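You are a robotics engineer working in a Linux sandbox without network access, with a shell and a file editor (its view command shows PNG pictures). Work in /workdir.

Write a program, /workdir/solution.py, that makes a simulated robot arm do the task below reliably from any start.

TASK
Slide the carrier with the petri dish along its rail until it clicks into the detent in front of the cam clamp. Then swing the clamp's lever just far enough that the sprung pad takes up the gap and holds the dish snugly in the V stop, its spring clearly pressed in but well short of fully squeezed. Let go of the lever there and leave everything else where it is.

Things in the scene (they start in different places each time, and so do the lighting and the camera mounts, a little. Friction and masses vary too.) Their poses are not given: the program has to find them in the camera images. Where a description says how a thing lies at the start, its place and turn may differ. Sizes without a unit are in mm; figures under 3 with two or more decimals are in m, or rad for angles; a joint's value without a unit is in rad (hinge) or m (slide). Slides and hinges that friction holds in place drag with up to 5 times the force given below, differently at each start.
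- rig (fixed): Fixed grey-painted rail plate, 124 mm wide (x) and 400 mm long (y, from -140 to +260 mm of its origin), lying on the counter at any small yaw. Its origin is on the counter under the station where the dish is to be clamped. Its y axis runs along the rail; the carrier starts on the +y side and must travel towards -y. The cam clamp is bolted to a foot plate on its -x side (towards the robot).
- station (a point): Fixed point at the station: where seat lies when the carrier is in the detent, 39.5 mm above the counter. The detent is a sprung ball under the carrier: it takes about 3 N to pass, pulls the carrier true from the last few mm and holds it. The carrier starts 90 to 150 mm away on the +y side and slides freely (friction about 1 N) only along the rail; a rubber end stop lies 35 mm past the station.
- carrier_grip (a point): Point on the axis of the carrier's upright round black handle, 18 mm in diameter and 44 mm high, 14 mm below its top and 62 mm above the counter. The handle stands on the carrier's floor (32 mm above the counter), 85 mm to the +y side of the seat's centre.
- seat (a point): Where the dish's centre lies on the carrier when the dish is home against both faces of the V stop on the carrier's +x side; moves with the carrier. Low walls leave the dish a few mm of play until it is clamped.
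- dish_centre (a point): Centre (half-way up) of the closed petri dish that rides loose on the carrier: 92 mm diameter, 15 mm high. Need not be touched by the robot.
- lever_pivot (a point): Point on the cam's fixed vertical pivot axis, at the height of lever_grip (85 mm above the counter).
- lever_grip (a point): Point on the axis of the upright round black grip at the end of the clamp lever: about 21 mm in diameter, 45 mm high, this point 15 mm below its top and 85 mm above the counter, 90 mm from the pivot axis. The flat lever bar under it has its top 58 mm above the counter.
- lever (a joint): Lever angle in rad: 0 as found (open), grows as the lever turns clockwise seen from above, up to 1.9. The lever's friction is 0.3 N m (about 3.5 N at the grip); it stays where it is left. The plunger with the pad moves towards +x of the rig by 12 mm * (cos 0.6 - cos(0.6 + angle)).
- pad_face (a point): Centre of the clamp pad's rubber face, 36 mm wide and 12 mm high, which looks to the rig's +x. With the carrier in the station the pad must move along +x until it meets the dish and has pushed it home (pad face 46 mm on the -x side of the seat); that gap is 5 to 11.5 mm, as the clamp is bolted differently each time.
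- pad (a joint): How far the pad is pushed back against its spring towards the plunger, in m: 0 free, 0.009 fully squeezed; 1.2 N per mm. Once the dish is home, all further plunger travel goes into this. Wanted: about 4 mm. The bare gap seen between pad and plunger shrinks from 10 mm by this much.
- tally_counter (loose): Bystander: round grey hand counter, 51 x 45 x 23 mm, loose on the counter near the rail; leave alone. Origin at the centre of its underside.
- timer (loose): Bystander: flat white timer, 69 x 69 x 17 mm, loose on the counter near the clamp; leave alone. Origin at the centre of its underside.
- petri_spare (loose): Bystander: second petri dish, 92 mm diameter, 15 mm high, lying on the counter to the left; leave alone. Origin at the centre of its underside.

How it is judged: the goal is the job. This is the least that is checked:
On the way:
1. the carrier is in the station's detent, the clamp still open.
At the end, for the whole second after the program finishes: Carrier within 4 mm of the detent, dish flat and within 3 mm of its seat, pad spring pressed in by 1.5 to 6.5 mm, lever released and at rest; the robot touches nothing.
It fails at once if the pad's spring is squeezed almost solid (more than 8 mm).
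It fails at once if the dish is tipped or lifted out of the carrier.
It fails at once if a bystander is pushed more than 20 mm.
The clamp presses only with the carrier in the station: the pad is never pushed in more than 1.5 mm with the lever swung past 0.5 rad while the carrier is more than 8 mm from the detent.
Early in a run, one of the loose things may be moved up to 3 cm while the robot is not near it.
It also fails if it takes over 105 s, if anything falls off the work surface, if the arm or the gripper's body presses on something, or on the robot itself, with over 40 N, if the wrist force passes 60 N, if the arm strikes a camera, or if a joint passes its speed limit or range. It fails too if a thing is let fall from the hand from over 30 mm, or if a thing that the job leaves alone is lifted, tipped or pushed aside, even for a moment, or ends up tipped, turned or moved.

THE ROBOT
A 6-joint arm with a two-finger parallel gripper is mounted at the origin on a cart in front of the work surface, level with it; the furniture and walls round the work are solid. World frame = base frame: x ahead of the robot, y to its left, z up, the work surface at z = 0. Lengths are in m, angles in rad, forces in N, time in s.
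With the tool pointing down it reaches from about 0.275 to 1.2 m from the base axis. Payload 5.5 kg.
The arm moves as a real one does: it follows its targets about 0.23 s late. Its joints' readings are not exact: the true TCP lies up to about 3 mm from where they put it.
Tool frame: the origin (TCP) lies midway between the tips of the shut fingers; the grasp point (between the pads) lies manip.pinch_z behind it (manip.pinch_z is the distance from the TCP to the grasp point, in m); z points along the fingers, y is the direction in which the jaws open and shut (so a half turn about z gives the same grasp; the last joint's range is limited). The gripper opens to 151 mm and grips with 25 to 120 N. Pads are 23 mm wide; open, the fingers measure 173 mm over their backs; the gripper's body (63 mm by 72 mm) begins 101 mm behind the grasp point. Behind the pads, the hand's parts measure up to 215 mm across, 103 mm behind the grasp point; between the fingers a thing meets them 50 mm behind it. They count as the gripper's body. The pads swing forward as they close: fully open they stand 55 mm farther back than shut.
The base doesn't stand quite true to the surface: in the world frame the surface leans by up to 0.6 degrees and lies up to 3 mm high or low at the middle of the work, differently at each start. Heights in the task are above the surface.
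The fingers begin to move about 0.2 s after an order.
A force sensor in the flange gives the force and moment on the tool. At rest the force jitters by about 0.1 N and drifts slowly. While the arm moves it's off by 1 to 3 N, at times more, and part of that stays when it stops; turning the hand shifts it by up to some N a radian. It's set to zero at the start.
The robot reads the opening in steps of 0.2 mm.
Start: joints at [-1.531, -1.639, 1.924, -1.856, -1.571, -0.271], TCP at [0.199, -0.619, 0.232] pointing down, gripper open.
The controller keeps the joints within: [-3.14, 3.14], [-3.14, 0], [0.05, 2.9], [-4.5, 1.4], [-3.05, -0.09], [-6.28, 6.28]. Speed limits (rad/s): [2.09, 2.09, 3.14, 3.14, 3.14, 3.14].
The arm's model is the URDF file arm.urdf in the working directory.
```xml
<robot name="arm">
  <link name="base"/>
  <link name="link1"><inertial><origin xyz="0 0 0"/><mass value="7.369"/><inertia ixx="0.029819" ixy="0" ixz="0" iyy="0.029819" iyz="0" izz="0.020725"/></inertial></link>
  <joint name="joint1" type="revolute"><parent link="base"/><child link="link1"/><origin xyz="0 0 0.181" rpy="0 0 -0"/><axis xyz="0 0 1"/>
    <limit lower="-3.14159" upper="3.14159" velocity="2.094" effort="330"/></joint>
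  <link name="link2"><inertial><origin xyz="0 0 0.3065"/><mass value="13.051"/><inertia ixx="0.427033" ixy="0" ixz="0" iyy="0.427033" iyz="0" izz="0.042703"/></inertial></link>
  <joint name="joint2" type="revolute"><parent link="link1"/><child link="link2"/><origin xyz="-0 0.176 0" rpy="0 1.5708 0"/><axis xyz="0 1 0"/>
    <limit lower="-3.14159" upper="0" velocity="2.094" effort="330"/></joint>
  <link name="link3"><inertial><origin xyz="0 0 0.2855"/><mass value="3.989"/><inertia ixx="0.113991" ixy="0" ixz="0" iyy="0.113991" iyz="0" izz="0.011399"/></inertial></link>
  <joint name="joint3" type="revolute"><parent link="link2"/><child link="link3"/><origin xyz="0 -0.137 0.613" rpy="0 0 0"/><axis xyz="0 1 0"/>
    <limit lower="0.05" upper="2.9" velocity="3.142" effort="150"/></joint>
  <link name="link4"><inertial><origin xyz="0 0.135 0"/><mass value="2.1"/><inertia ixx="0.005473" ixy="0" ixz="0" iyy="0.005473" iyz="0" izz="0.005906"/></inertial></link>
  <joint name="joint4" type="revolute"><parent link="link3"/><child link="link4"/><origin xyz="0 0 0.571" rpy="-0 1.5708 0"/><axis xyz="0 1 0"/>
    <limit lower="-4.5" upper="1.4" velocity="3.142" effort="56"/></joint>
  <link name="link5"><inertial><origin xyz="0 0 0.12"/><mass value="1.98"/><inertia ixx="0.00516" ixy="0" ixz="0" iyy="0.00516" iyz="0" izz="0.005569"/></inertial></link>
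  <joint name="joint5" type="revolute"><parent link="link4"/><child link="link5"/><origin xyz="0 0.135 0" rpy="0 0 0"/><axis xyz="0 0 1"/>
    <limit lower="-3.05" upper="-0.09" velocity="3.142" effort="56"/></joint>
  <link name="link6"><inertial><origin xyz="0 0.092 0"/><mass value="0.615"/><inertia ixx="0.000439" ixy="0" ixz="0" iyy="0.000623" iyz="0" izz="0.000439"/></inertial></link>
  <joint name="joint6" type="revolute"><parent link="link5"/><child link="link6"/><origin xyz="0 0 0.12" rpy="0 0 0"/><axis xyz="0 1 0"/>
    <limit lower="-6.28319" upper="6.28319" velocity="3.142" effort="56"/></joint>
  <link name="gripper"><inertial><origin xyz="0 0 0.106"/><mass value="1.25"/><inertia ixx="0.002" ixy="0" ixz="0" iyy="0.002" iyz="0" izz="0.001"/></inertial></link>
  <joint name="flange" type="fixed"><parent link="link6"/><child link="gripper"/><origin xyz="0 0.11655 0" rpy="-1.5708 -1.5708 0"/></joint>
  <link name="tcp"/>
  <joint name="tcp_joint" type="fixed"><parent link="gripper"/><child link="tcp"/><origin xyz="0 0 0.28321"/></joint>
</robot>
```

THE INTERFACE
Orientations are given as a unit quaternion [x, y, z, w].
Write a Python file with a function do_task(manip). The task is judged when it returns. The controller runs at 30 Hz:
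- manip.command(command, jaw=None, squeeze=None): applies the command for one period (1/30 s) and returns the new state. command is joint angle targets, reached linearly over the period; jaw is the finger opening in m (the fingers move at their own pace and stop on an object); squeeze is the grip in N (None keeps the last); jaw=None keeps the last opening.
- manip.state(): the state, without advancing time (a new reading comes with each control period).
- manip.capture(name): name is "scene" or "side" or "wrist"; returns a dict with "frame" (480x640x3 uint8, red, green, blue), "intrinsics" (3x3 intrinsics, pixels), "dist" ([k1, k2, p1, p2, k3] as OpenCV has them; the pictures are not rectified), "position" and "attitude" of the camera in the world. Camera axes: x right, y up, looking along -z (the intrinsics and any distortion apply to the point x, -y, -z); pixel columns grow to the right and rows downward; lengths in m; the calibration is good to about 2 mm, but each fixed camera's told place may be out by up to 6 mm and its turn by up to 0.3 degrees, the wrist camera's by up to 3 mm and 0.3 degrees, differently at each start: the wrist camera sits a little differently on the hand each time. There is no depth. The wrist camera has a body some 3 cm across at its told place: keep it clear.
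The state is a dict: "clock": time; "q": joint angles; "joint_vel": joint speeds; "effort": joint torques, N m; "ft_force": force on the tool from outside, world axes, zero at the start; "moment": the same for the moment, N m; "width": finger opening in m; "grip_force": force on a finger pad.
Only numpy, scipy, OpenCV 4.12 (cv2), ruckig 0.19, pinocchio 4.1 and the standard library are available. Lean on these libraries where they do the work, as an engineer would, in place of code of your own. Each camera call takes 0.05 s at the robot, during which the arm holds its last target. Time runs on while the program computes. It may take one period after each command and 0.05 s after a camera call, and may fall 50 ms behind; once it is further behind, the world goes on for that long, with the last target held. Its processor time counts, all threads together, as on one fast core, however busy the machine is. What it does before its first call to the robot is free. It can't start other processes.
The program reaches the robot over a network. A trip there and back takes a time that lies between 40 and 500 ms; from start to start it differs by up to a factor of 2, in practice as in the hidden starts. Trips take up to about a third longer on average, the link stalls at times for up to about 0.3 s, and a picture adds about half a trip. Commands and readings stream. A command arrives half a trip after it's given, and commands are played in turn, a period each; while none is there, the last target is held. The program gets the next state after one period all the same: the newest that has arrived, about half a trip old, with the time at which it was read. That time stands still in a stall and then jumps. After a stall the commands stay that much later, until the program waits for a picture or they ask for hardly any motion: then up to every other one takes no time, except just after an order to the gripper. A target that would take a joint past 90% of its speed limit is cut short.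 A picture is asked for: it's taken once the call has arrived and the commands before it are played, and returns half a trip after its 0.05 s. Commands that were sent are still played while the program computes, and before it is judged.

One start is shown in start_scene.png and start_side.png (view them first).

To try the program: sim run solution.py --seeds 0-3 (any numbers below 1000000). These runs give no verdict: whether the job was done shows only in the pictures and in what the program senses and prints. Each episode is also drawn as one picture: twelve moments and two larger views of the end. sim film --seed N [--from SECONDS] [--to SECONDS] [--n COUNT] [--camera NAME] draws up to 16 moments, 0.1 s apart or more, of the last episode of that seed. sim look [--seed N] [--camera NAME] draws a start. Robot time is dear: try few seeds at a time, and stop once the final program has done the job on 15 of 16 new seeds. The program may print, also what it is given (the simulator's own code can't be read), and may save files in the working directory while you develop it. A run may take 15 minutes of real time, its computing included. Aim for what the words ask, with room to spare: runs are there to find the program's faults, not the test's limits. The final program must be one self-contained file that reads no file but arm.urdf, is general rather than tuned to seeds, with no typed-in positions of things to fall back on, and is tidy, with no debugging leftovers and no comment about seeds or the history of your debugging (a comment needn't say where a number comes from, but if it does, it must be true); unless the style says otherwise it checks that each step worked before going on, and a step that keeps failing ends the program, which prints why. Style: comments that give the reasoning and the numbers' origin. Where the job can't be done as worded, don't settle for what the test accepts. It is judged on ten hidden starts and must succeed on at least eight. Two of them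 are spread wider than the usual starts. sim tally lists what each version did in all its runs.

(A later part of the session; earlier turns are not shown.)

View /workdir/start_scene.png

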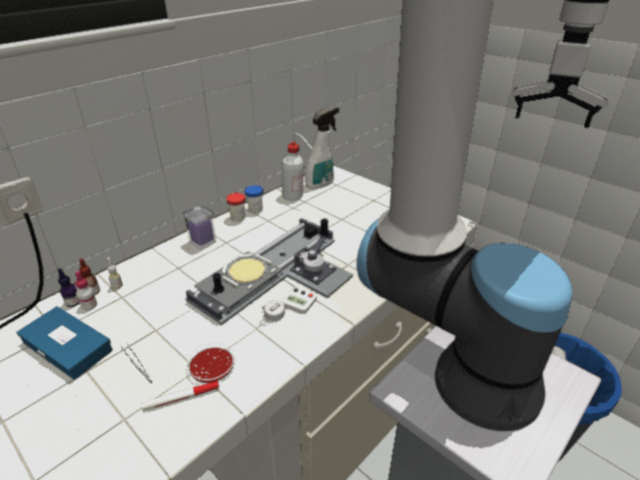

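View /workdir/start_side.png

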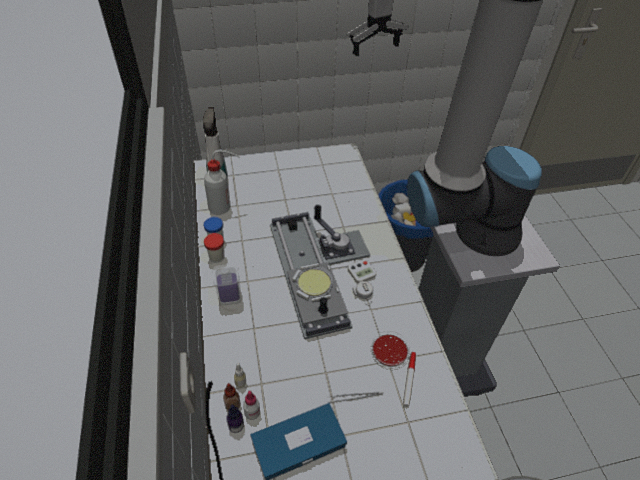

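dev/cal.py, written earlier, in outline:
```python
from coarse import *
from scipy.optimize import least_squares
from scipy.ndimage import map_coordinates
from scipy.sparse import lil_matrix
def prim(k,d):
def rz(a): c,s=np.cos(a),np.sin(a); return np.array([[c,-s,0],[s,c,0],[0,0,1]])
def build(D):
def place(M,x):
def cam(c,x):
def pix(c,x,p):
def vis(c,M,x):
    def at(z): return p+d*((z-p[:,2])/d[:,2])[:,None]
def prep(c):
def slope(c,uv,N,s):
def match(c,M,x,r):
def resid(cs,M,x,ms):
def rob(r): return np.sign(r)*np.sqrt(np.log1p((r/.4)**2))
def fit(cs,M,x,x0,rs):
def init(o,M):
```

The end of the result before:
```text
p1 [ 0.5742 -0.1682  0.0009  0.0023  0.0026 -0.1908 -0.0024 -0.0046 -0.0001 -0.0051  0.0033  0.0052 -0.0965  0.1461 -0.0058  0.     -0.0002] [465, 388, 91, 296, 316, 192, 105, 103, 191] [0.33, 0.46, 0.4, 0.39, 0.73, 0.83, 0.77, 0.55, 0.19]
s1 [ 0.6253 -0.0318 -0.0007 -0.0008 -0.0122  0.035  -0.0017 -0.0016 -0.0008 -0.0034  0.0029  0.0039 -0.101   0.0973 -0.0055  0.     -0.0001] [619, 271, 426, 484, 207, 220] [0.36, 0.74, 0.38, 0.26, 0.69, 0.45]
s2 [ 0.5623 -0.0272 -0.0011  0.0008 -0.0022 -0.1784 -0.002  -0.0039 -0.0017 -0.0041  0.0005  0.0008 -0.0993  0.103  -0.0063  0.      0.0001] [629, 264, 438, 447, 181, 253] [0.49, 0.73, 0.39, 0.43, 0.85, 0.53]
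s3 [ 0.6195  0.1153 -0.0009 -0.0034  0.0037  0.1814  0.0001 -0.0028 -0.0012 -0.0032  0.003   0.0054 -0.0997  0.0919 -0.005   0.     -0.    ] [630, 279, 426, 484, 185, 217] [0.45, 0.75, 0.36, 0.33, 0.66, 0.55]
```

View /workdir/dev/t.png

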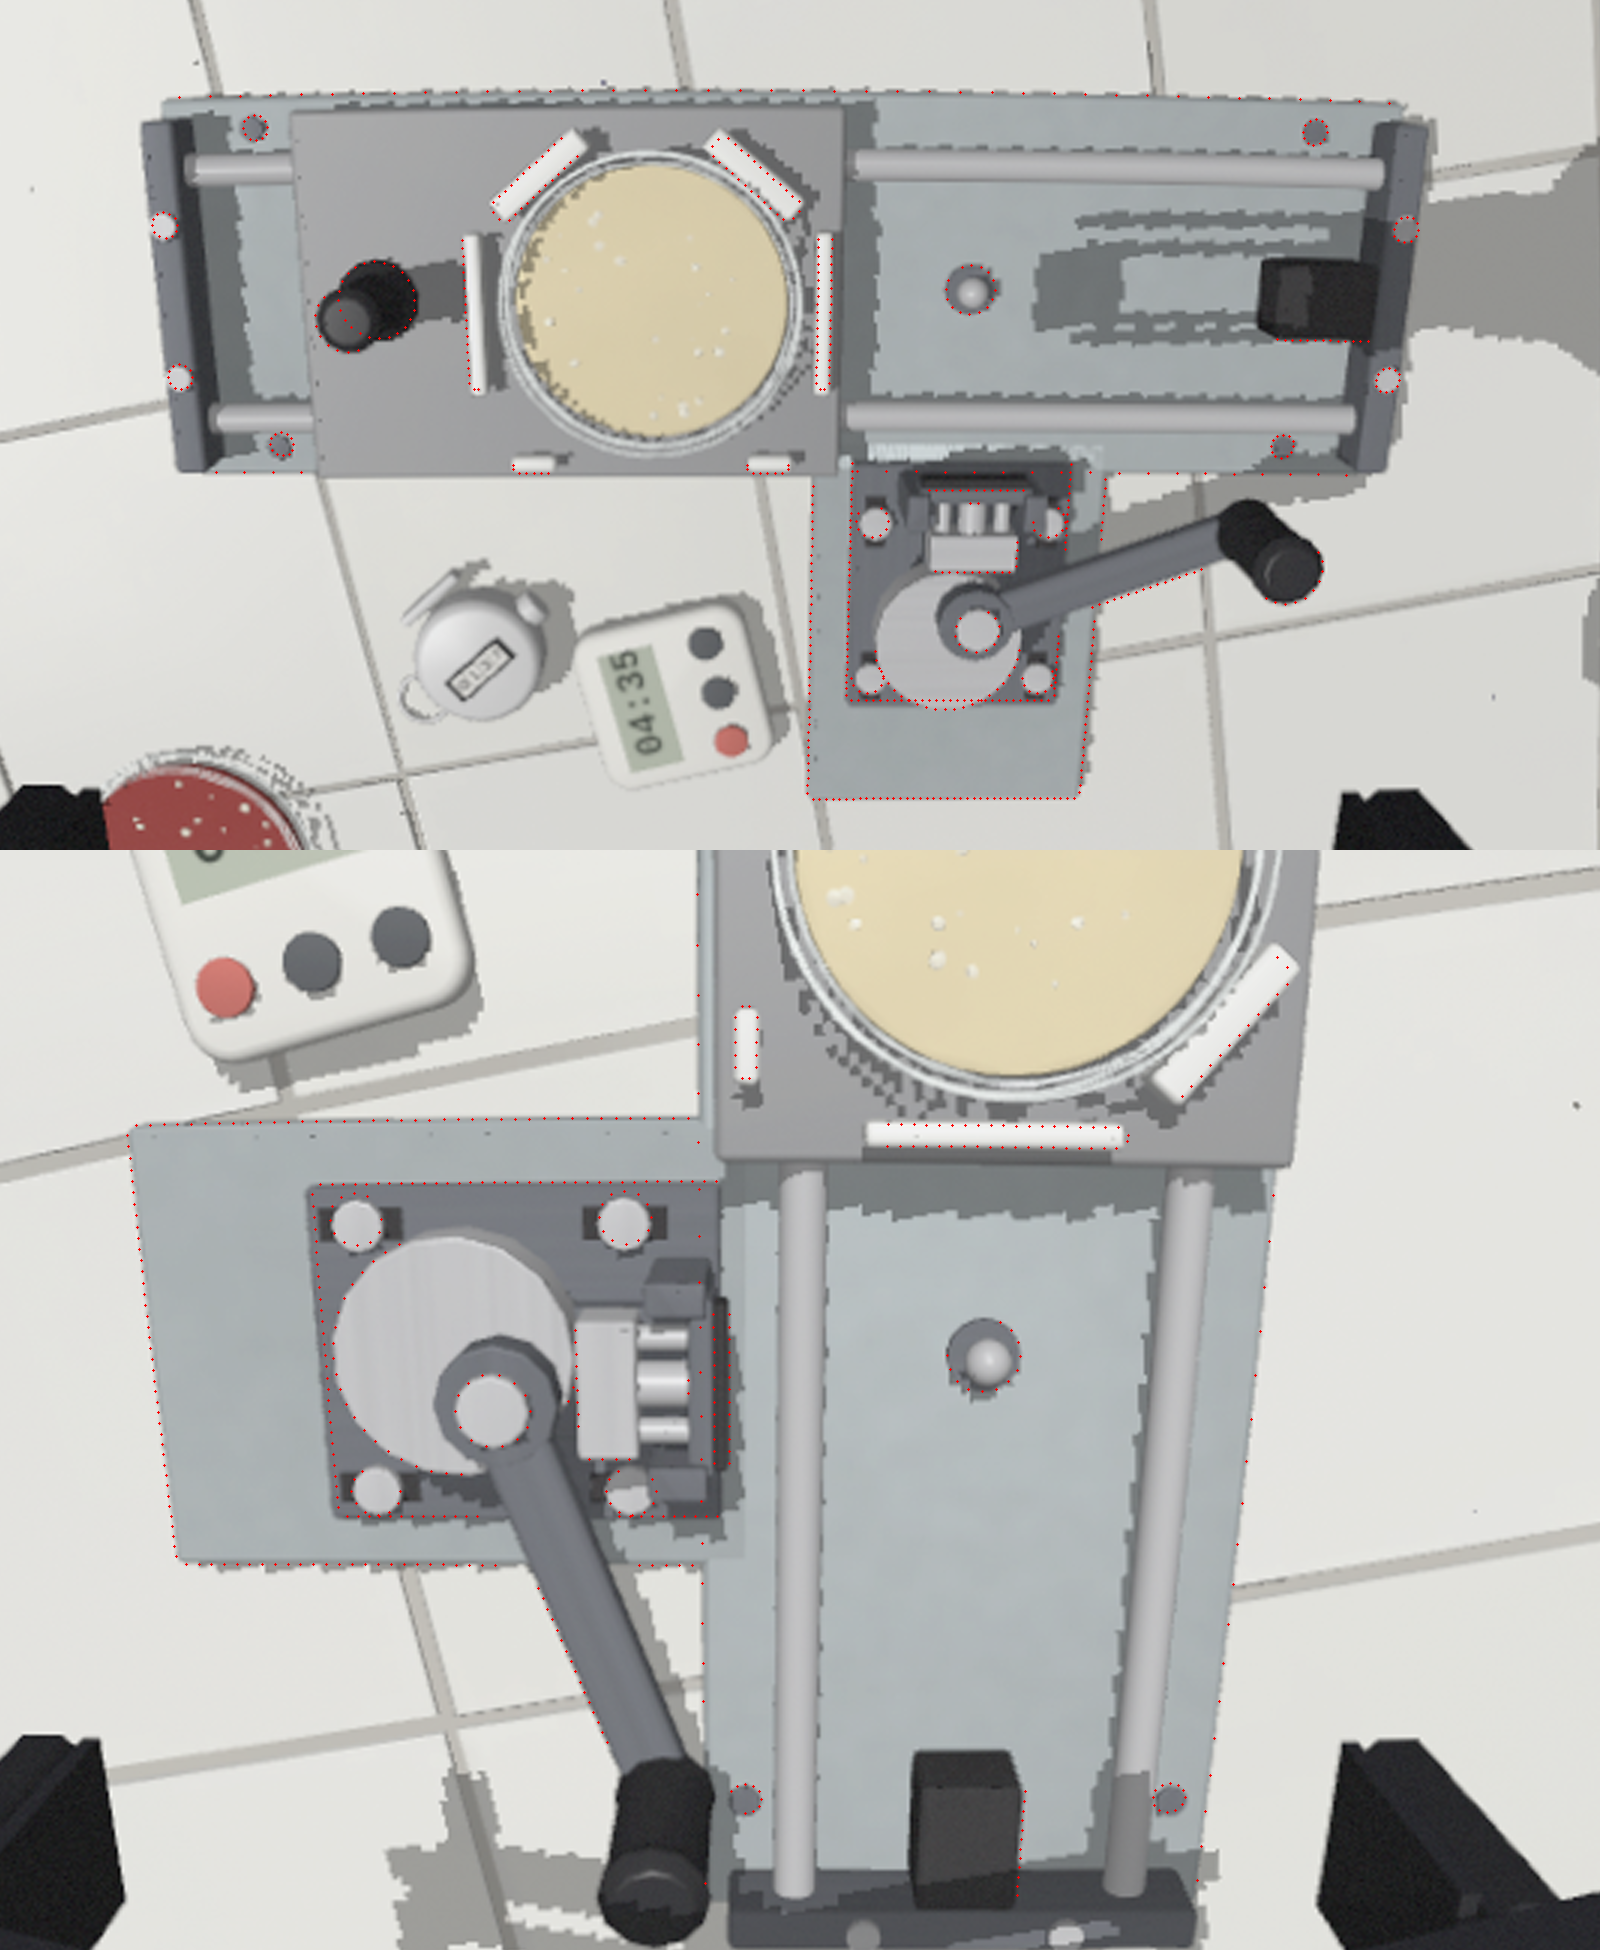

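```bash
cd /workdir/dev; sed -i "s/^'plate':.*/'plate':('rig','b',-1,8,[0,60,124,380,8,0],'X'),'pl1':('rig','b',-1,8,[0,152,124,196,8,0],'x'),'pl2':('rig','b',-1,8,[0,-92,124,76,8,0],'x'),/" cal.py
cat > cal2.py <<'E'
from cal import *
import cal
S=pickle.load(open('S.pkl','rb')); D={k:v.copy() for k,v in D0.items()}
keys=list(P); sz=[len(D0[k]) for k in keys]; off=np.r_[0,np.cumsum(sz)]
d0=np.concatenate([D0[k] for k in keys]); sg=np.full(len(d0),3.)
for k,o in zip(keys,off):
    if P[k][1]=='b': sg[o+5]=.05 if k in('v0','v1','bar') else 1e-4
    if k in('plate','pl1','pl2'): sg[o:o+4]=.01
    if k in('det','cap','handle'): sg[o:o+2]=.02
    if k=='bar': sg[o+4]=.3
un=lambda d:{k:d[off[i]:off[i+1]] for i,k in enumerate(keys)}
d=d0.copy(); cal.SIG[14]=1e-5; cal.SIG[16]=1e-5
for s in S: s[1][[14,16]]=0
for r in(4,4,3,3,2,2,2):
    M=build(un(d)); ms=[[match(c,M,x,r) for c in cs] for cs,x,_ in S]
    for it in range(3):
        M=build(un(d)); f=lambda M,i,x:np.concatenate(resid(S[i][0],M,x,ms[i]))
        r0=[f(M,i,S[i][1]) for i in range(4)]; ra=np.concatenate(r0); ro=np.r_[0,np.cumsum([len(a) for a in r0])]
        J=np.zeros((len(ra),len(d)+68))
        for j in range(len(d)):
            e=d.copy(); e[j]+=1e-3; Mj=build(un(e)); J[:,j]=(np.concatenate([f(Mj,i,S[i][1]) for i in range(4)])-ra)/1e-3
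        for i in range(4):
            for j in range(17):
                x=S[i][1].copy(); x[j]+=1e-6; J[ro[i]:ro[i+1],len(d)+17*i+j]=(f(M,i,x)-r0[i])/1e-6
        w=1/(1+(ra/(.2*r))**2)*2; pr=np.r_[d-d0,np.concatenate([x-x0 for _,x,x0 in S])]; W=1/np.r_[sg,np.tile(cal.SIG,4)]**2
        st=-np.linalg.solve(J.T@(J*w[:,None])+np.diag(W),J.T@(w*ra)+W*pr); d+=st[:len(d)]
        for i in range(4): S[i][1]=S[i][1]+st[len(d)+17*i:][:17]
    print(r,np.median(abs(ra)))
for k,v in un(d).items(): print(k,v.round(2))
M=build(un(d))
for (cs,x,_),m in zip(S,ms): print(x,[round(float(np.median(abs(r))),2) for r in resid(cs,M,x,m)])
pickle.dump((S,un(d)),open('S2.pkl','wb'))
E
time python3 cal2.py
```

```text
4 0.22766975859165595
4 0.2178533760563469
3 0.21543440495054872
3 0.2157227192705742
2 0.2075339343782565
2 0.2077993234528786
2 0.20720719169367285
plate [  0.01  60.   124.   380.    10.03  -0.  ]
pl1 [ -0.   152.   124.   196.    11.09  -0.  ]
pl2 [ -0.   -92.   124.    76.     9.66   0.  ]
foot [-123.74    0.01  123.13  100.66    8.52   -0.  ]
stop [  -0.02 -112.01   23.87   34.     30.89    0.  ]
det [-0.   -0.    8.17 13.01]
sc00 [ -52.17 -110.27    4.08   11.44]
sc01 [-52.08  60.04   3.98  11.66]
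sc02 [-52.33 230.57   4.08  12.12]
sc10 [  51.95 -109.91    4.12   12.29]
sc11 [51.97 60.08  4.02 11.69]
sc12 [ 51.93 230.41   4.23  12.06]
eb00 [ -23.97 -133.88    3.9    34.87]
eb01 [-24.11 254.53   3.91  34.78]
eb10 [  24.09 -133.94    3.89   34.85]
eb11 [ 24.03 254.5    3.93  35.08]
cap [-0.    0.    6.88 63.34]
base [-1.83  0.01 88.41 74.63 15.03  0.  ]
bo00 [-34.17 -29.14   5.3   19.49]
bo01 [-33.91  29.17   5.38  20.31]
bo10 [ 22.   -29.12   5.34  19.72]
bo11 [22.12 29.16  5.39 20.24]
cam [-9.9   6.78 23.71 47.69]
bar [ 19.03 -51.62  40.    13.89  57.44  -1.22]
grip [ 30.79 -84.94  10.32  96.69]
plunger [20.05  0.01 11.06 27.95 47.11 -0.  ]
rods [31.17 -0.   10.09  7.   45.69 -0.  ]
rubber [42.69 -0.01  3.25 34.   45.79 -0.  ]
w0 [-4.09 53.48 49.65  4.63 41.9   0.  ]
w1 [ -4.02 -53.78  49.53   4.41  41.88   0.  ]
v0 [38.5  32.12  7.11 33.37 44.25  0.7 ]
v1 [ 38.57 -32.47   6.83  33.06  44.6   -0.7 ]
s0 [-51.63  37.53   4.29  13.47  40.02   0.  ]
s1 [-51.66 -37.71   4.23  13.37  40.15  -0.  ]
handle [-0.   85.    9.49 73.24]
hbase [-0.14 85.1  12.77 34.69]
[ 0.5741 -0.1683  0.      0.0048  0.0027 -0.1906 -0.0028 -0.0043 -0.0007 -0.0053  0.0043  0.0053 -0.0968  0.1464 -0.     -0.     -0.    ] [0.18, 0.17, 0.31, 0.16, 0.37, 0.35, 0.18, 0.16, 0.11]
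[ 0.6252 -0.0318 -0.0017  0.0005 -0.0134  0.0358 -0.0016 -0.0019 -0.0011 -0.0044  0.0028  0.0032 -0.1012  0.0972  0.     -0.     -0.    ] [0.24, 0.26, 0.25, 0.2, 0.2, 0.17]
[ 0.5621 -0.0271 -0.0021  0.0024 -0.0057 -0.1767 -0.002  -0.0041 -0.002  -0.0053  0.0005 -0.0005 -0.0994  0.103  -0.      0.      0.    ] [0.31, 0.22, 0.22, 0.19, 0.19, 0.22]
[ 0.6194  0.1153 -0.0021 -0.0026  0.004   0.1826  0.0005 -0.0032 -0.0017 -0.0043  0.0022  0.0041 -0.0999  0.092  -0.      0.     -0.    ] [0.22, 0.19, 0.17, 0.19, 0.18, 0.18]

real	0m19.657s
user	0m26.610s
sys	0m0.480s
```

```bash
cd /workdir; cat > solution.py <<'E'
"""Slide the dish carrier into its detent, then close the cam clamp to 4 mm of spring.

Seeing: a fixed camera finds the rig roughly. An edge model of the rig is then fitted to
wrist pictures. The fit gives the rig's pose, the error of the camera's mount, and, in the
rig's own frame, where carrier, clamp, lever and pad stand.

Acting: both handles are round and can move along one path only. Clamping one in a stiff
arm would turn every small error of the arm's path into force, so the jaws straddle the
handle as a loose fork and one pad pushes it along its path.

The spring cannot be felt at the lever (1.2 N/mm * 12 mm / 90 mm = 0.16 N per mm, under
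3.5 to 17.5 N of friction). The lever's angle is therefore worked out from the measured
gap, and the result is checked on the bare gap between pad and plunger.
"""
from collections import namedtuple

import cv2
import numpy as np
import pinocchio as pin
import ruckig
from scipy.optimize import least_squares
from scipy.spatial.transform import Rotation

cv2.setNumThreads(1)

MM = 1e-3
PERIOD = 1 / 30

# Given in the task.
HANDLE_Y, HANDLE_DIAMETER = 85 * MM, 18 * MM
LEVER_LENGTH, GRIP_DIAMETER = 90 * MM, 21 * MM
CAM_THROW, CAM_PHASE, LEVER_MAX = 12 * MM, 0.6, 1.9
DISH_RADIUS = 46 * MM
SQUEEZE_WANTED = 4 * MM
JAW_OPEN = 151 * MM
TIME_LIMIT = 105.0

# Measured in wrist pictures, with the lever open.
LEVER_HEADING = -1.22       # from pivot to grip, in the rig's frame
PAD_REACH = 44.2 * MM       # from pivot to pad face

# A step is redone outside these; the task allows 4 mm and 2.5 mm.
CARRIER_TOLERANCE, SQUEEZE_TOLERANCE = 1.5 * MM, 1.0 * MM
ATTEMPTS = 3


class Failed(Exception):
    """A step did not work; the message says why."""


def turn(angle):
    """Rotation about the vertical."""
    c, s = np.cos(angle), np.sin(angle)
    return np.array([[c, -s, 0], [s, c, 0], [0, 0, 1]])


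def plunger_travel(lever):
    return CAM_THROW * (np.cos(CAM_PHASE) - np.cos(CAM_PHASE + lever))


def lever_for_travel(travel):
    return np.arccos(np.clip(np.cos(CAM_PHASE) - travel / CAM_THROW, -1, 1)) - CAM_PHASE


# ---------------------------------------------------------------- the rig's edge model

RIG, CARRIER, CLAMP, LEVER, PLUNGER, PAD = range(6)
BRIGHT, DARK = 1, -1

# Layout of the state vector that the pictures are fitted with.
ORIGIN, LEAN, YAW = slice(0, 3), slice(3, 5), 5     # the rig in the world
MOUNT_SHIFT, MOUNT_TURN = slice(6, 9), slice(9, 12)  # error of the camera's told pose
PIVOT_X, CARRIER_Y, ANGLE, SQUEEZE = 12, 13, 14, 15


def outline(part, shade, wall, points, normals):
    """Rows of [point, outward normal, part, shade, height of the side wall below], in m."""
    tags = np.tile([part, shade, wall * MM], (len(points), 1))
    return np.hstack([points * MM, normals, tags])


def disc(part, shade, centre, radius, wall):
    angles = np.linspace(0, 2 * np.pi, max(12, int(2 * radius)), endpoint=False)
    normals = np.c_[np.cos(angles), np.sin(angles), 0 * angles]
    return outline(part, shade, wall, np.add(centre, radius * normals), normals)


def box(part, shade, centre, size, wall, sides="xXyY", heading=0.0):
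    """Top edges of a box; 'x' names its -x side, 'X' its +x side, and so on."""
    points, normals = [], []
    for side in sides:
        axis = "xy".index(side.lower())
        normal = np.eye(3)[axis] * (1 if side.isupper() else -1)
        length = size[1 - axis]
        count = int(np.clip(length / 2.5, 2, 40))
        along = ((np.arange(count) + 0.5) / count - 0.5) * (length - 1.5)  # spare the corners
        points.append(normal * size[axis] / 2 + np.outer(along, np.eye(3)[1 - axis]))
        normals.append(np.tile(normal, (count, 1)))
    spin = turn(heading).T
    return outline(part, shade, wall, np.vstack(points) @ spin + centre, np.vstack(normals) @ spin)


def build_model():
    """The rig's shape in mm, from the task's figures and a fit to wrist pictures.

    Carrier parts are given from the seat, clamp parts from the pivot with the lever open.
    Only edges that keep their bright and their dark side under any light are used.
    """
    def on_lever(radius, z):
        return turn(LEVER_HEADING) @ [radius, 0, z]

    rows = [
        box(RIG, DARK, (0, 60, 10), (124, 380), 8, "X"),                    # rail plate
        box(RIG, DARK, (0, 152, 10), (124, 196), 8, "x"),
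        box(RIG, DARK, (0, -92, 10), (124, 76), 8, "x"),
        box(RIG, DARK, (-123.7, 0, 8.5), (123, 100.6), 8, "xyY"),           # foot plate
        box(RIG, DARK, (0, -112, 31), (24, 34), 20, "xX"),                  # end stop
        disc(RIG, DARK, (0, 0, 13), 8.1, 4),                                # detent's housing
        disc(CARRIER, DARK, (0, 85, 73.3), 9.4, 40),                        # handle
        disc(CARRIER, DARK, (0, 85, 34.7), 12.7, 2),                        # its collar
        disc(CLAMP, BRIGHT, (0, 0, 63.3), 6.9, 2),                          # pivot's cap
        box(CLAMP, DARK, (-1.8, 0, 15), (88.4, 74.6), 4, "xyY"),            # clamp's base
        disc(LEVER, BRIGHT, (-9.9, 6.8, 47.7), 23.7, 10),                   # cam
        box(LEVER, DARK, on_lever(55, 57.5), (40, 13.9), 6, "yY", LEVER_HEADING),
        disc(LEVER, DARK, on_lever(90, 97), 10.4, 40),                      # grip
        box(PLUNGER, BRIGHT, (20.05, 0, 47), (11.1, 28), 10),
        box(PAD, DARK, (42.7, 0, 45.8), (3.2, 34), 10, "xX"),               # rubber face
    ]
    for side in (-1, 1):
        rows += [disc(RIG, DARK, (52 * side, y, 11.8), 4.1, 1) for y in (-110, 60, 230.4)]
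        rows += [disc(RIG, BRIGHT, (24 * side, y, 35), 3.9, 1) for y in (-134, 254.4)]
        rows += [disc(CLAMP, BRIGHT, (x, 29.1 * side, 20), 5.35, 3) for x in (-34, 22)]
        rows += [                                                           # white walls, V stop
            box(CARRIER, BRIGHT, (-4, 53.6 * side, 42), (49.6, 4.5), 10),
            box(CARRIER, BRIGHT, (-51.6, 37.6 * side, 40), (4.3, 13.4), 10),
            box(CARRIER, BRIGHT, (38.5, 32.3 * side, 44.4), (7, 33.2), 10, heading=0.7 * side),
        ]
    # The bright spring and guide rods end against the pad's dark back.
    rows += [box(PAD, BRIGHT, (31.2, y, 45), (10, width), 1, "X")
             for y, width in ((-9, 4), (0, 8), (9, 4))]
    table = np.vstack(rows)
    return table[:, :3], table[:, 3:6], table[:, 6], table[:, 7], table[:, 8]


POINTS, NORMALS, PART, SHADE, WALL = build_model()


def posed_model(state):
    """The model's points and normals in the rig's frame, each part where the state puts it."""
    points, normals = POINTS.copy(), NORMALS.copy()
    lever, swing = PART == LEVER, turn(-state[ANGLE]).T
    points[lever], normals[lever] = points[lever] @ swing, normals[lever] @ swing
    points[PART >= CLAMP, 0] += state[PIVOT_X]
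    points[PART >= PLUNGER, 0] += plunger_travel(state[ANGLE])
    points[PART == PAD, 0] -= state[SQUEEZE]
    points[PART == CARRIER, 1] += state[CARRIER_Y]
    return points, normals


def rig_pose(state):
    lean = pin.exp3(np.append(state[LEAN], 0.0))
    return pin.SE3(lean @ turn(state[YAW]), state[ORIGIN].copy())


def open_gap(state):
    """How far the pad must go from the open clamp to hold the dish home."""
    return -DISH_RADIUS - (state[PIVOT_X] + PAD_REACH)


# ---------------------------------------------------------------- pictures

class Picture:
    """One camera picture, and how the model falls on it."""

    def __init__(self, shot):
        self.K, self.k1 = np.asarray(shot["intrinsics"]), shot["dist"][0]
        self.dist = np.asarray(shot["dist"], float)
        axes = Rotation.from_quat(shot["attitude"]).as_matrix() @ np.diag([1.0, -1.0, -1.0])
        self.told = pin.SE3(axes, np.array(shot["position"], float))
        self.grey = cv2.cvtColor(shot["frame"], cv2.COLOR_RGB2GRAY).astype(np.float32)
        # On a log scale an edge is about as strong in the arm's shadow as in the light.
        # The offset keeps the noise in black parts small.
        log = np.log(self.grey + 20)
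        self.gradients = {}
        for name, blur in (("sharp", 0.6), ("soft", 1.5)):
            smooth = cv2.GaussianBlur(log, (0, 0), blur)
            self.gradients[name] = [cv2.Sobel(smooth, -1, *d, ksize=1) / 2 for d in ((1, 0), (0, 1))]

    def camera(self, state):
        """The camera's pose in the rig's frame."""
        error = pin.SE3(pin.exp3(state[MOUNT_TURN].copy()), state[MOUNT_SHIFT].copy())
        return rig_pose(state).inverse() * self.told * error

    def project(self, camera, points):
        """Pixels of points of any array shape (cv2.projectPoints also works out a Jacobian,
        which makes it too slow for the searches)."""
        local = (points - camera.translation) @ camera.rotation
        x, y = local[..., 0] / local[..., 2], local[..., 1] / local[..., 2]
        k1, k2, p1, p2, k3 = self.dist
        r2 = x * x + y * y
        radial = 1 + r2 * (k1 + r2 * (k2 + r2 * k3))
        u = x * radial + 2 * p1 * x * y + p2 * (r2 + 2 * x * x)
        v = y * radial + 2 * p2 * x * y + p1 * (r2 + 2 * y * y)
        return np.stack([u * self.K[0, 0] + self.K[0, 2], v * self.K[1, 1] + self.K[1, 2]], -1)

    def edges(self, state):
        """The model points in sight: their indices, pixels and directions from dark to bright."""
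        camera = self.camera(state)
        points, normals = posed_model(state)
        pixels = self.project(camera, points)
        tangent = self.project(camera, points + MM * normals @ turn(np.pi / 2).T) - pixels
        outward = np.c_[-tangent[:, 1], tangent[:, 0]] / np.linalg.norm(tangent, axis=1)[:, None]

        # The open fingers fill the picture below row 285, except for a notch between them.
        u, v = pixels.T
        seen = (abs(u - 320) < 312) & (v > 8) & (v < np.where(abs(u - 315) < 170, 350, 285))
        # Where a side wall shows more than about a pixel wide, its edge is ambiguous.
        sight = camera.translation - points
        sight /= sight[:, 2:]
        seen &= (normals * sight).sum(1) * WALL < 0.7 * MM

        def hidden(height, centre, heading, covers):
            crossing = points + sight * (height - points[:, 2:])
            x, y, _ = ((crossing - centre) @ turn(heading)).T / MM
            return (points[:, 2] < height) & covers(x, y)

        pivot = [state[PIVOT_X], 0, 0]
        seen &= ~hidden(32 * MM, [0, state[CARRIER_Y], 0], 0,           # under the carrier
                        lambda x, y: (abs(x) < 59) & (abs(y - 22) < 85))
        seen &= ~hidden(55 * MM, pivot, LEVER_HEADING - state[ANGLE],   # under the lever
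                        lambda x, y: (x > -13) & (x < 110) & (abs(y) < 12))
        seen &= ~hidden(42 * MM, pivot, -CAM_PHASE - state[ANGLE],      # under the cam
                        lambda x, y: np.hypot(x + 12, y) < 25.5)
        index = np.flatnonzero(seen)
        return index, pixels[index], -SHADE[index, None] * outward[index]

    def contrast(self, pixels, directions, blur):
        """Rise in log brightness per pixel along the directions; slanting edges count less."""
        grid = pixels.astype(np.float32)
        gx, gy = (cv2.remap(g, grid, None, cv2.INTER_LINEAR) for g in self.gradients[blur])
        dx, dy = directions[..., 0], directions[..., 1]
        return gx * dx + gy * dy - 0.5 * abs(gx * dy - gy * dx)

    def votes(self, pixels, directions, blur="soft"):
        """Support for each row of pixels, capped so that a few strong edges cannot win alone."""
        return np.clip(self.contrast(pixels, directions, blur), 0, 0.06).mean(-1)

    def match(self, state, reach):
        """For each model point in sight, the picture's edge within reach pixels, if any."""
        index, pixels, directions = self.edges(state)
        if len(index) == 0:
            raise Failed("the rig is not in the wrist camera's view")
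        steps = np.arange(-reach - 0.5, reach + 0.6, 0.5)
        across = directions[:, None]
        profile = self.contrast(pixels[:, None] + steps[:, None] * across, across, "sharp")
        inner = profile[:, 1:-1]
        peaks = (inner >= profile[:, :-2]) & (inner > profile[:, 2:]) & (inner > 0.02)
        merit = peaks * np.minimum(inner, 0.15) * np.exp(-(steps[1:-1] / reach) ** 2)
        best, found = merit.argmax(1) + 1, peaks.any(1)
        # The centroid of the peak's upper half places the edge to a fraction of a pixel.
        height = np.take_along_axis(profile, best[:, None], 1)
        weight = np.maximum(profile - height / 2, 0) * (abs(steps - steps[best, None]) < 1.1)
        offset = weight @ steps / np.maximum(weight.sum(1), 1e-9)
        return index[found], (pixels + offset[:, None] * directions)[found], directions[found]

    def misfit(self, state, points, matches):
        """Distance in pixels of the matched model points from their edges."""
        index, pixels, directions = matches
        return ((self.project(self.camera(state), points[index]) - pixels) * directions).sum(1)

    def agreement(self, state, part):
        """Share of a part's points in sight that lie within a pixel of an edge."""
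        matches = self.match(state, 2)
        close = abs(self.misfit(state, posed_model(state)[0], matches)) < 1
        expected = (PART[self.edges(state)[0]] == part).sum()
        return (close & (PART[matches[0]] == part)).sum() / max(expected, 1)


def find_rig_roughly(picture):
    """Match the rig's T-shaped outline, dark on the white counter, in a top view of a picture.

    Returns the match's contrast (0 to 1) and the rig's x, y and yaw, good to about 2 cm.
    """
    cell = 4 * MM
    xs, ys = np.arange(0.2, 1.1, cell), np.arange(-0.8, 0.8, cell)      # the arm's reach
    ground = np.stack(np.meshgrid(xs, ys, [15 * MM], indexing="ij"), -1)[:, :, 0]
    grid = picture.project(picture.told, ground).astype(np.float32)
    top = cv2.remap(cv2.GaussianBlur(picture.grey, (0, 0), 0.7), grid, None, cv2.INTER_LINEAR,
                    borderMode=cv2.BORDER_REPLICATE)
    # Darkness is taken against the brightest nearby, over a patch wider than the rig.
    white = cv2.blur(cv2.dilate(cv2.medianBlur(top, 5), np.ones((41, 41), np.uint8)), (21, 21))
    dark = np.clip((0.9 - top / np.maximum(white, 1)) / 0.2, 0, 1)

    span = np.arange(-75, 76) * cell / MM
    patch = np.stack(np.meshgrid(span, span, indexing="ij"), -1)
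    candidates = []
    for yaw in np.arange(-0.8, 0.81, 0.025):
        x, y = np.moveaxis(patch @ turn(yaw)[:2, :2], -1, 0)
        outside = np.minimum(np.maximum(abs(x) - 62, abs(y - 60) - 200),    # rail plate
                             np.maximum(abs(x + 100) - 85, abs(y) - 50))    # foot plate
        rim, surround = (outside < 0) & (outside > -20), (outside > 0) & (outside < 20)
        kernel = rim / rim.sum() - surround / surround.sum()
        score = cv2.filter2D(dark, -1, kernel.astype(np.float32))
        i, j = np.unravel_index(score.argmax(), score.shape)
        candidates.append((float(score[i, j]), xs[i], ys[j], yaw))
    return max(candidates)


def search_rig(picture, state):
    """Try every place and yaw within the error of the rough estimate."""
    span = np.arange(-36, 37, 2) * MM
    shifts = np.stack(np.meshgrid(span, span, [0]), -1).reshape(-1, 1, 3)
    candidates = []
    for offset in np.arange(-0.06, 0.061, 0.01):
        trial = state.copy()
        trial[YAW] += offset
        index, _, directions = picture.edges(trial)
        fixed = PART[index] == RIG
        pixels = picture.project(picture.camera(trial), POINTS[index[fixed]] + shifts)
        votes = picture.votes(pixels, directions[fixed])
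        trial[ORIGIN] += turn(trial[YAW]) @ shifts[votes.argmax(), 0]
        candidates.append((votes.max(), trial))
    return max(candidates, key=lambda candidate: candidate[0])[1]


def search_part(picture, state, entry, values, parts, blur="soft"):
    """Try every value of one entry of the state, scored on the parts that it moves."""
    state, scores = state.copy(), []
    for state[entry] in values:
        index, pixels, directions = picture.edges(state)
        own = np.isin(PART[index], parts)
        scores.append(picture.votes(pixels[own][None], directions[own], blur)[0] if own.any() else 0)
    state[entry] = values[np.argmax(scores)]
    return state


def fit(pictures, state, prior, spread, reaches):
    """Refine the state on edges sought within ever smaller reaches, held near the prior."""
    for reach in reaches:
        matches = [picture.match(state, reach) for picture in pictures]

        def residuals(trial):
            points = posed_model(trial)[0]
            misfit = np.concatenate([p.misfit(trial, points, m) for p, m in zip(pictures, matches)])
            # Cauchy loss on the edges alone (shadows give false ones); the prior stays quadratic.
            edge_cost = np.sign(misfit) * np.sqrt(np.log1p((misfit / (0.2 * reach)) ** 2))
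            return np.append(0.5 * edge_cost, (trial - prior) / spread)

        state = least_squares(residuals, state, x_scale="jac", ftol=1e-4, max_nfev=12).x
    return state


def confirm(picture, state, parts):
    """Refuse a fit in which a part that matters does not lie on the picture's edges."""
    for part, name in parts:
        share = picture.agreement(state, part)
        if share < 0.4:
            raise Failed(f"cannot make out the {name} (only {share:.0%} of its edges match)")


# ---------------------------------------------------------------- the arm

def hand_pose(position, heading):
    """Tool pointing down, its x axis (the camera's side) at the heading, its jaws across that."""
    return pin.SE3(turn(heading) @ np.diag([1.0, -1.0, -1.0]), np.array(position, float))


def profile(start, goal, speed, acceleration):
    """Jerk-limited samples from start to goal, one for each control period."""
    count = len(start)
    request, trajectory = ruckig.InputParameter(count), ruckig.Trajectory(count)
    request.current_position, request.target_position = list(start), list(goal)
    request.max_velocity = [speed] * count
    request.max_acceleration = [acceleration] * count
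    request.max_jerk = [6 * acceleration] * count
    request.synchronization = ruckig.Synchronization.Phase
    ruckig.Ruckig(count).calculate(request, trajectory)
    times = np.linspace(0, trajectory.duration, int(trajectory.duration / PERIOD) + 2)[1:]
    return [np.array(trajectory.at_time(t)[0]) for t in times]


class Arm:
    def __init__(self, manip):
        self.manip = manip
        self.model = pin.buildModelFromUrdf("arm.urdf")
        self.data, self.tcp = self.model.createData(), self.model.getFrameId("tcp")
        self.state = manip.state()
        self.target = np.array(self.state["q"], float)
        self.jaw = JAW_OPEN

    def pose(self, joints=None):
        pin.framesForwardKinematics(self.model, self.data, self.target if joints is None else joints)
        return self.data.oMf[self.tcp].copy()

    def solve(self, pose):
        """Newton steps from the present target, short enough to stay on the same branch."""
        joints = self.target.copy()
        for _ in range(100):
            error = pin.log6(self.pose(joints).actInv(pose)).vector
            if np.linalg.norm(error) < 1e-6:
                if np.all((joints > self.model.lowerPositionLimit)
                          & (joints < self.model.upperPositionLimit)):
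                    return joints
                break
            step = np.linalg.solve(
                pin.computeFrameJacobian(self.model, self.data, joints, self.tcp), error)
            joints += step * min(1, 0.3 / abs(step).max())
        raise Failed(f"the arm cannot reach {pose.translation.round(3)}")

    def send(self, joints):
        # A firm grip setting keeps a finger from being pushed open by the lever's drag.
        self.target = joints
        self.state = self.manip.command(joints, jaw=self.jaw, squeeze=80)

    def settle(self):
        """Wait until the readings, which come late, show arm and fingers at their targets."""
        for _ in range(120):
            self.send(self.target)
            if (abs(self.state["q"] - self.target).max() < 4e-4
                    and abs(self.state["width"] - self.jaw) < 2 * MM):
                return
        raise Failed("the arm or the fingers did not reach their target")

    def travel(self, pose):
        """A move through free space, at about half the slowest joint's speed limit."""
        for joints in profile(self.target, self.solve(pose), 1.1, 2.5):
            self.send(joints)

    def follow(self, path, start, goal, speed, force_limit=np.inf):
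        """Move along path(s), s in m; back off and fail if the force changes too much.

        The sensor's zero shifts with the hand's pose, so the force is taken from the start.
        """
        zero = np.array(self.state["ft_force"])
        for (s,) in profile([start], [goal], speed, 4 * speed):
            self.send(self.solve(path(s)))
            force = np.linalg.norm(self.state["ft_force"] - zero)
            if force > force_limit:
                for joints in profile(self.target, self.state["q"], 0.5, 2.5):
                    self.send(joints)
                raise Failed(f"the hand met {force:.0f} N of resistance")

    def raise_by(self, height, speed, force_limit=np.inf):
        pose = self.pose()
        self.follow(lambda s: pin.SE3(pose.rotation, pose.translation + [0, 0, s]),
                    0, height, speed, force_limit)


# ---------------------------------------------------------------- the job

# Camera place in the rig's frame, and the hand's heading. The first view holds the whole rig.
# The views a quarter turn apart tell an error of the camera's mount from the rig's place.
# The last looks straight down into the spring's gap, and serves for all later checks.
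View = namedtuple("View", "place heading")
OVERVIEW = View((0.05, 0.06, 0.52), 0.0)
RAIL_VIEW = View((0.04, 0.05, 0.36), 0.0)
CLAMP_VIEW = View((-0.06, 0.05, 0.35), np.pi / 2)

CLEAR_HEIGHT = 0.13     # TCP height at which shut fingers clear the lever's grip by 30 mm
FORK_PLAY = 8 * MM      # room between the handle and each pad


class Job:
    def __init__(self, manip):
        self.manip, self.arm = manip, Arm(manip)
        self.state = np.zeros(16)
        wrist = Picture(manip.capture("wrist"))
        self.camera_on_hand = self.arm.pose().actInv(wrist.told).translation.copy()

    def look(self, view):
        pose = hand_pose(view.place, view.heading)
        pose.translation = pose.translation - pose.rotation @ self.camera_on_hand
        self.arm.jaw = JAW_OPEN
        self.arm.travel(rig_pose(self.state) * pose)
        self.arm.settle()
        return Picture(self.manip.capture("wrist"))

    def survey(self):
        """Find the rig, its moving parts and the error of the camera's mount."""
        for camera in ("side", "scene"):
            contrast, x, y, yaw = find_rig_roughly(Picture(self.manip.capture(camera)))
            if contrast > 0.45:
                break
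        else:
            raise Failed("neither fixed camera shows the rig")
        prior = np.zeros(16)
        prior[[0, 1, YAW]] = x, y, yaw
        # The middles of the task's ranges, as starting points for the searches.
        prior[CARRIER_Y], prior[PIVOT_X] = 0.12, -DISH_RADIUS - 8 * MM - PAD_REACH
        # Height, lean and mount spread as the task says; the clamp starts open.
        spread = np.r_[1, 1, 4 * MM, 0.008, 0.008, 1, [2.5 * MM] * 3, [0.004] * 3,
                       10 * MM, 1, 0.01, 0.01 * MM]
        self.state = prior

        self.arm.raise_by(0.08, 0.2)    # swing in above the bottles along the wall
        pictures = [self.look(OVERVIEW)]
        state = search_rig(pictures[0], prior)
        state = search_part(pictures[0], state, CARRIER_Y, np.arange(50, 170) * MM, [CARRIER])
        state = search_part(pictures[0], state, PIVOT_X, np.arange(-110, -85) * MM,
                            [CLAMP, LEVER, PLUNGER])
        self.state = fit(pictures, state, prior, spread, (4, 3, 2))
        confirm(pictures[0], self.state, [(RIG, "rig"), (CARRIER, "carrier")])

        pictures += [self.look(RAIL_VIEW), self.look(CLAMP_VIEW)]
        self.state = fit(pictures, self.state, prior, spread, (16, 10, 6, 3, 2))
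        confirm(pictures[-1], self.state, [(RIG, "rig"), (CLAMP, "clamp"), (LEVER, "lever")])
        gap = open_gap(self.state)
        print(f"carrier {self.state[CARRIER_Y] / MM:.1f} mm from the station, "
              f"pad {gap / MM:.1f} mm from the dish")
        if not 3.5 * MM < gap < 13 * MM:    # the task's range, widened by 1.5 mm
            raise Failed("the measured gap is not one this clamp can have")

    def inspect(self):
        """Measure carrier, lever and spring afresh, with the hand off the rig."""
        picture = self.look(CLAMP_VIEW)
        state = search_part(picture, self.state, CARRIER_Y, np.arange(-36, 100) * MM, [CARRIER])
        state = search_part(picture, state, ANGLE, np.arange(0, LEVER_MAX, 0.01), [LEVER, PLUNGER])
        # Rig, mount and pivot are known from the survey, up to how well the arm repeats.
        spread = np.r_[[0.5 * MM] * 3, [0.001] * 3, [0.1 * MM] * 3, [2e-4] * 3,
                       0.1 * MM, 1, 1, 0.01 * MM]
        state = fit([picture], state, state, spread, (3, 2))
        state = search_part(picture, state, SQUEEZE, np.arange(-1, 9, 0.2) * MM, [PAD], "sharp")
        spread[SQUEEZE] = 1
        state = fit([picture], state, state, spread, (2,))
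        confirm(picture, state, [(RIG, "rig"), (CARRIER, "carrier"), (LEVER, "lever")])
        self.state = state
        print(f"carrier {state[CARRIER_Y] / MM:+.1f} mm from the station, "
              f"lever at {state[ANGLE]:.2f} rad, spring in by {state[SQUEEZE] / MM:.1f} mm")

    def push(self, track, diameter, start, goal, speed, force_limit):
        """Straddle a handle, push it from start to goal (m along its track), and lift off.

        track(s) is the hand's pose in the rig's frame when centred on the handle at s.
        """
        arm, rig = self.arm, rig_pose(self.state)
        if arm.state["clock"] > TIME_LIMIT - 18:    # a push and its check take less than this
            raise Failed("no time is left for another push")

        def path(s):
            return rig * track(s)

        depth = CLEAR_HEIGHT - track(start).translation[2]
        above = path(start)
        above.translation = above.translation + [0, 0, depth]
        arm.jaw = diameter + 2 * FORK_PLAY
        arm.travel(above)
        arm.settle()
        # The hand runs ahead of the handle by the play behind the pushing pad.
        lead = np.sign(goal - start) * (arm.state["width"] - diameter) / 2
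        try:
            arm.raise_by(-depth, 0.05, force_limit=12)
            arm.settle()
            # The last 12 mm go slowly, so that nothing coasts on and the detent can catch.
            near = goal + lead - np.sign(lead) * min(12 * MM, abs(goal + lead - start) / 2)
            arm.follow(path, start, near, speed, force_limit)
            arm.follow(path, near, goal + lead, 0.015, force_limit)
            arm.settle()
            arm.follow(path, goal + lead, goal, 0.03)   # centre the fork: neither pad touches
        finally:
            arm.raise_by(CLEAR_HEIGHT - rig.actInv(arm.pose()).translation[2], 0.12)

    def carrier_is_home(self):
        return abs(self.state[CARRIER_Y]) < CARRIER_TOLERANCE

    def slide_carrier(self):
        def track(y):
            # The fingertips stay 5 mm above the dish's lid and 24 mm below the handle's top.
            return hand_pose((0, y + HANDLE_Y, 52 * MM), 0.0)

        for _ in range(ATTEMPTS):
            # Friction and detent come to 8 N at most.
            self.push(track, HANDLE_DIAMETER, self.state[CARRIER_Y], 0.0, 0.06, force_limit=22)
            self.inspect()
            if self.carrier_is_home():
                return
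        raise Failed("the carrier does not stay in the detent")

    def close_clamp(self):
        def track(arc):
            # The hand turns with the lever, so the pad always pushes square to it.
            # The fingertips stay 14 mm above the bar.
            heading = LEVER_HEADING - arc / LEVER_LENGTH
            grip = turn(heading) @ [LEVER_LENGTH, 0, 72 * MM] + [self.state[PIVOT_X], 0, 0]
            return hand_pose(grip, heading + np.pi)

        travel = open_gap(self.state) + SQUEEZE_WANTED
        for _ in range(ATTEMPTS):
            # The lever drags with up to 17.5 N.
            self.push(track, GRIP_DIAMETER, self.state[ANGLE] * LEVER_LENGTH,
                      lever_for_travel(travel) * LEVER_LENGTH, 0.05, force_limit=35)
            self.inspect()
            if not self.carrier_is_home():
                raise Failed("the carrier left the detent while the clamp closed")
            # With the dish home, all travel beyond the gap must show in the spring.
            expected = max(plunger_travel(self.state[ANGLE]) - open_gap(self.state), 0)
            if abs(self.state[SQUEEZE] - expected) > 1.5 * MM:
                raise Failed(f"the spring should be in by {expected / MM:.1f} mm: "
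                             "the dish is not home, or the pad was not seen clearly")
            if abs((self.state[SQUEEZE] + expected) / 2 - SQUEEZE_WANTED) < SQUEEZE_TOLERANCE:
                return
        raise Failed("the lever does not stay at the wanted angle")


def do_task(manip):
    try:
        job = Job(manip)
        job.survey()
        job.slide_carrier()
        job.close_clamp()
        print("done: the dish is clamped in the station")
    except Failed as reason:
        print(f"stopped: {reason}")
E
cat > dev/off.py <<'E'
import sys,pickle,time; sys.path.insert(0,'..')
from solution import *
np.set_printoptions(precision=4,suppress=True,linewidth=160)
for f in('s1','s2','s3'):
    o=pickle.load(open(f+'.pkl','rb')); t=time.time()
    j=Job.__new__(Job); it=iter([o[2],o[4],o[5]]); j.look=lambda v:Picture(next(it))
    class A: raise_by=staticmethod(lambda *a:0); capture=staticmethod(lambda n:o[1])
    j.arm=j.manip=A; j.survey(); print(j.state,time.time()-t); p=Picture(o[5]); print([round(p.agreement(j.state,k),2) for k in range(6)])
E
cd dev; OMP_NUM_THREADS=1 python3 off.py
```

```text
carrier 97.0 mm from the station, pad 11.0 mm from the dish
[ 0.6254 -0.0322 -0.0017  0.0015 -0.0131  0.0291 -0.0016 -0.0009 -0.001  -0.0013  0.0021  0.0101 -0.1012  0.097  -0.0003  0.    ] 1.295638084411621
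[np.float64(0.96), np.float64(0.93), np.float64(0.98), np.float64(0.98), np.float64(1.0), np.float64(1.0)]
carrier 102.8 mm from the station, pad 9.2 mm from the dish
[ 0.5621 -0.0274 -0.002   0.0021 -0.0052 -0.1838 -0.0022 -0.003  -0.0019 -0.0019  0.0001  0.0069 -0.0994  0.1028 -0.0022  0.    ] 1.2060415744781494
[np.float64(0.86), np.float64(1.0), np.float64(0.93), np.float64(0.98), np.float64(1.0), np.float64(1.0)]
carrier 91.8 mm from the station, pad 9.7 mm from the dish
[ 0.6196  0.115  -0.0021 -0.0023  0.0037  0.1761  0.0004 -0.0021 -0.0016 -0.0012  0.0018  0.0109 -0.0999  0.0918 -0.001   0.    ] 1.2258083820343018
[np.float64(0.91), np.float64(1.0), np.float64(0.98), np.float64(0.92), np.float64(0.83), np.float64(1.0)]
```

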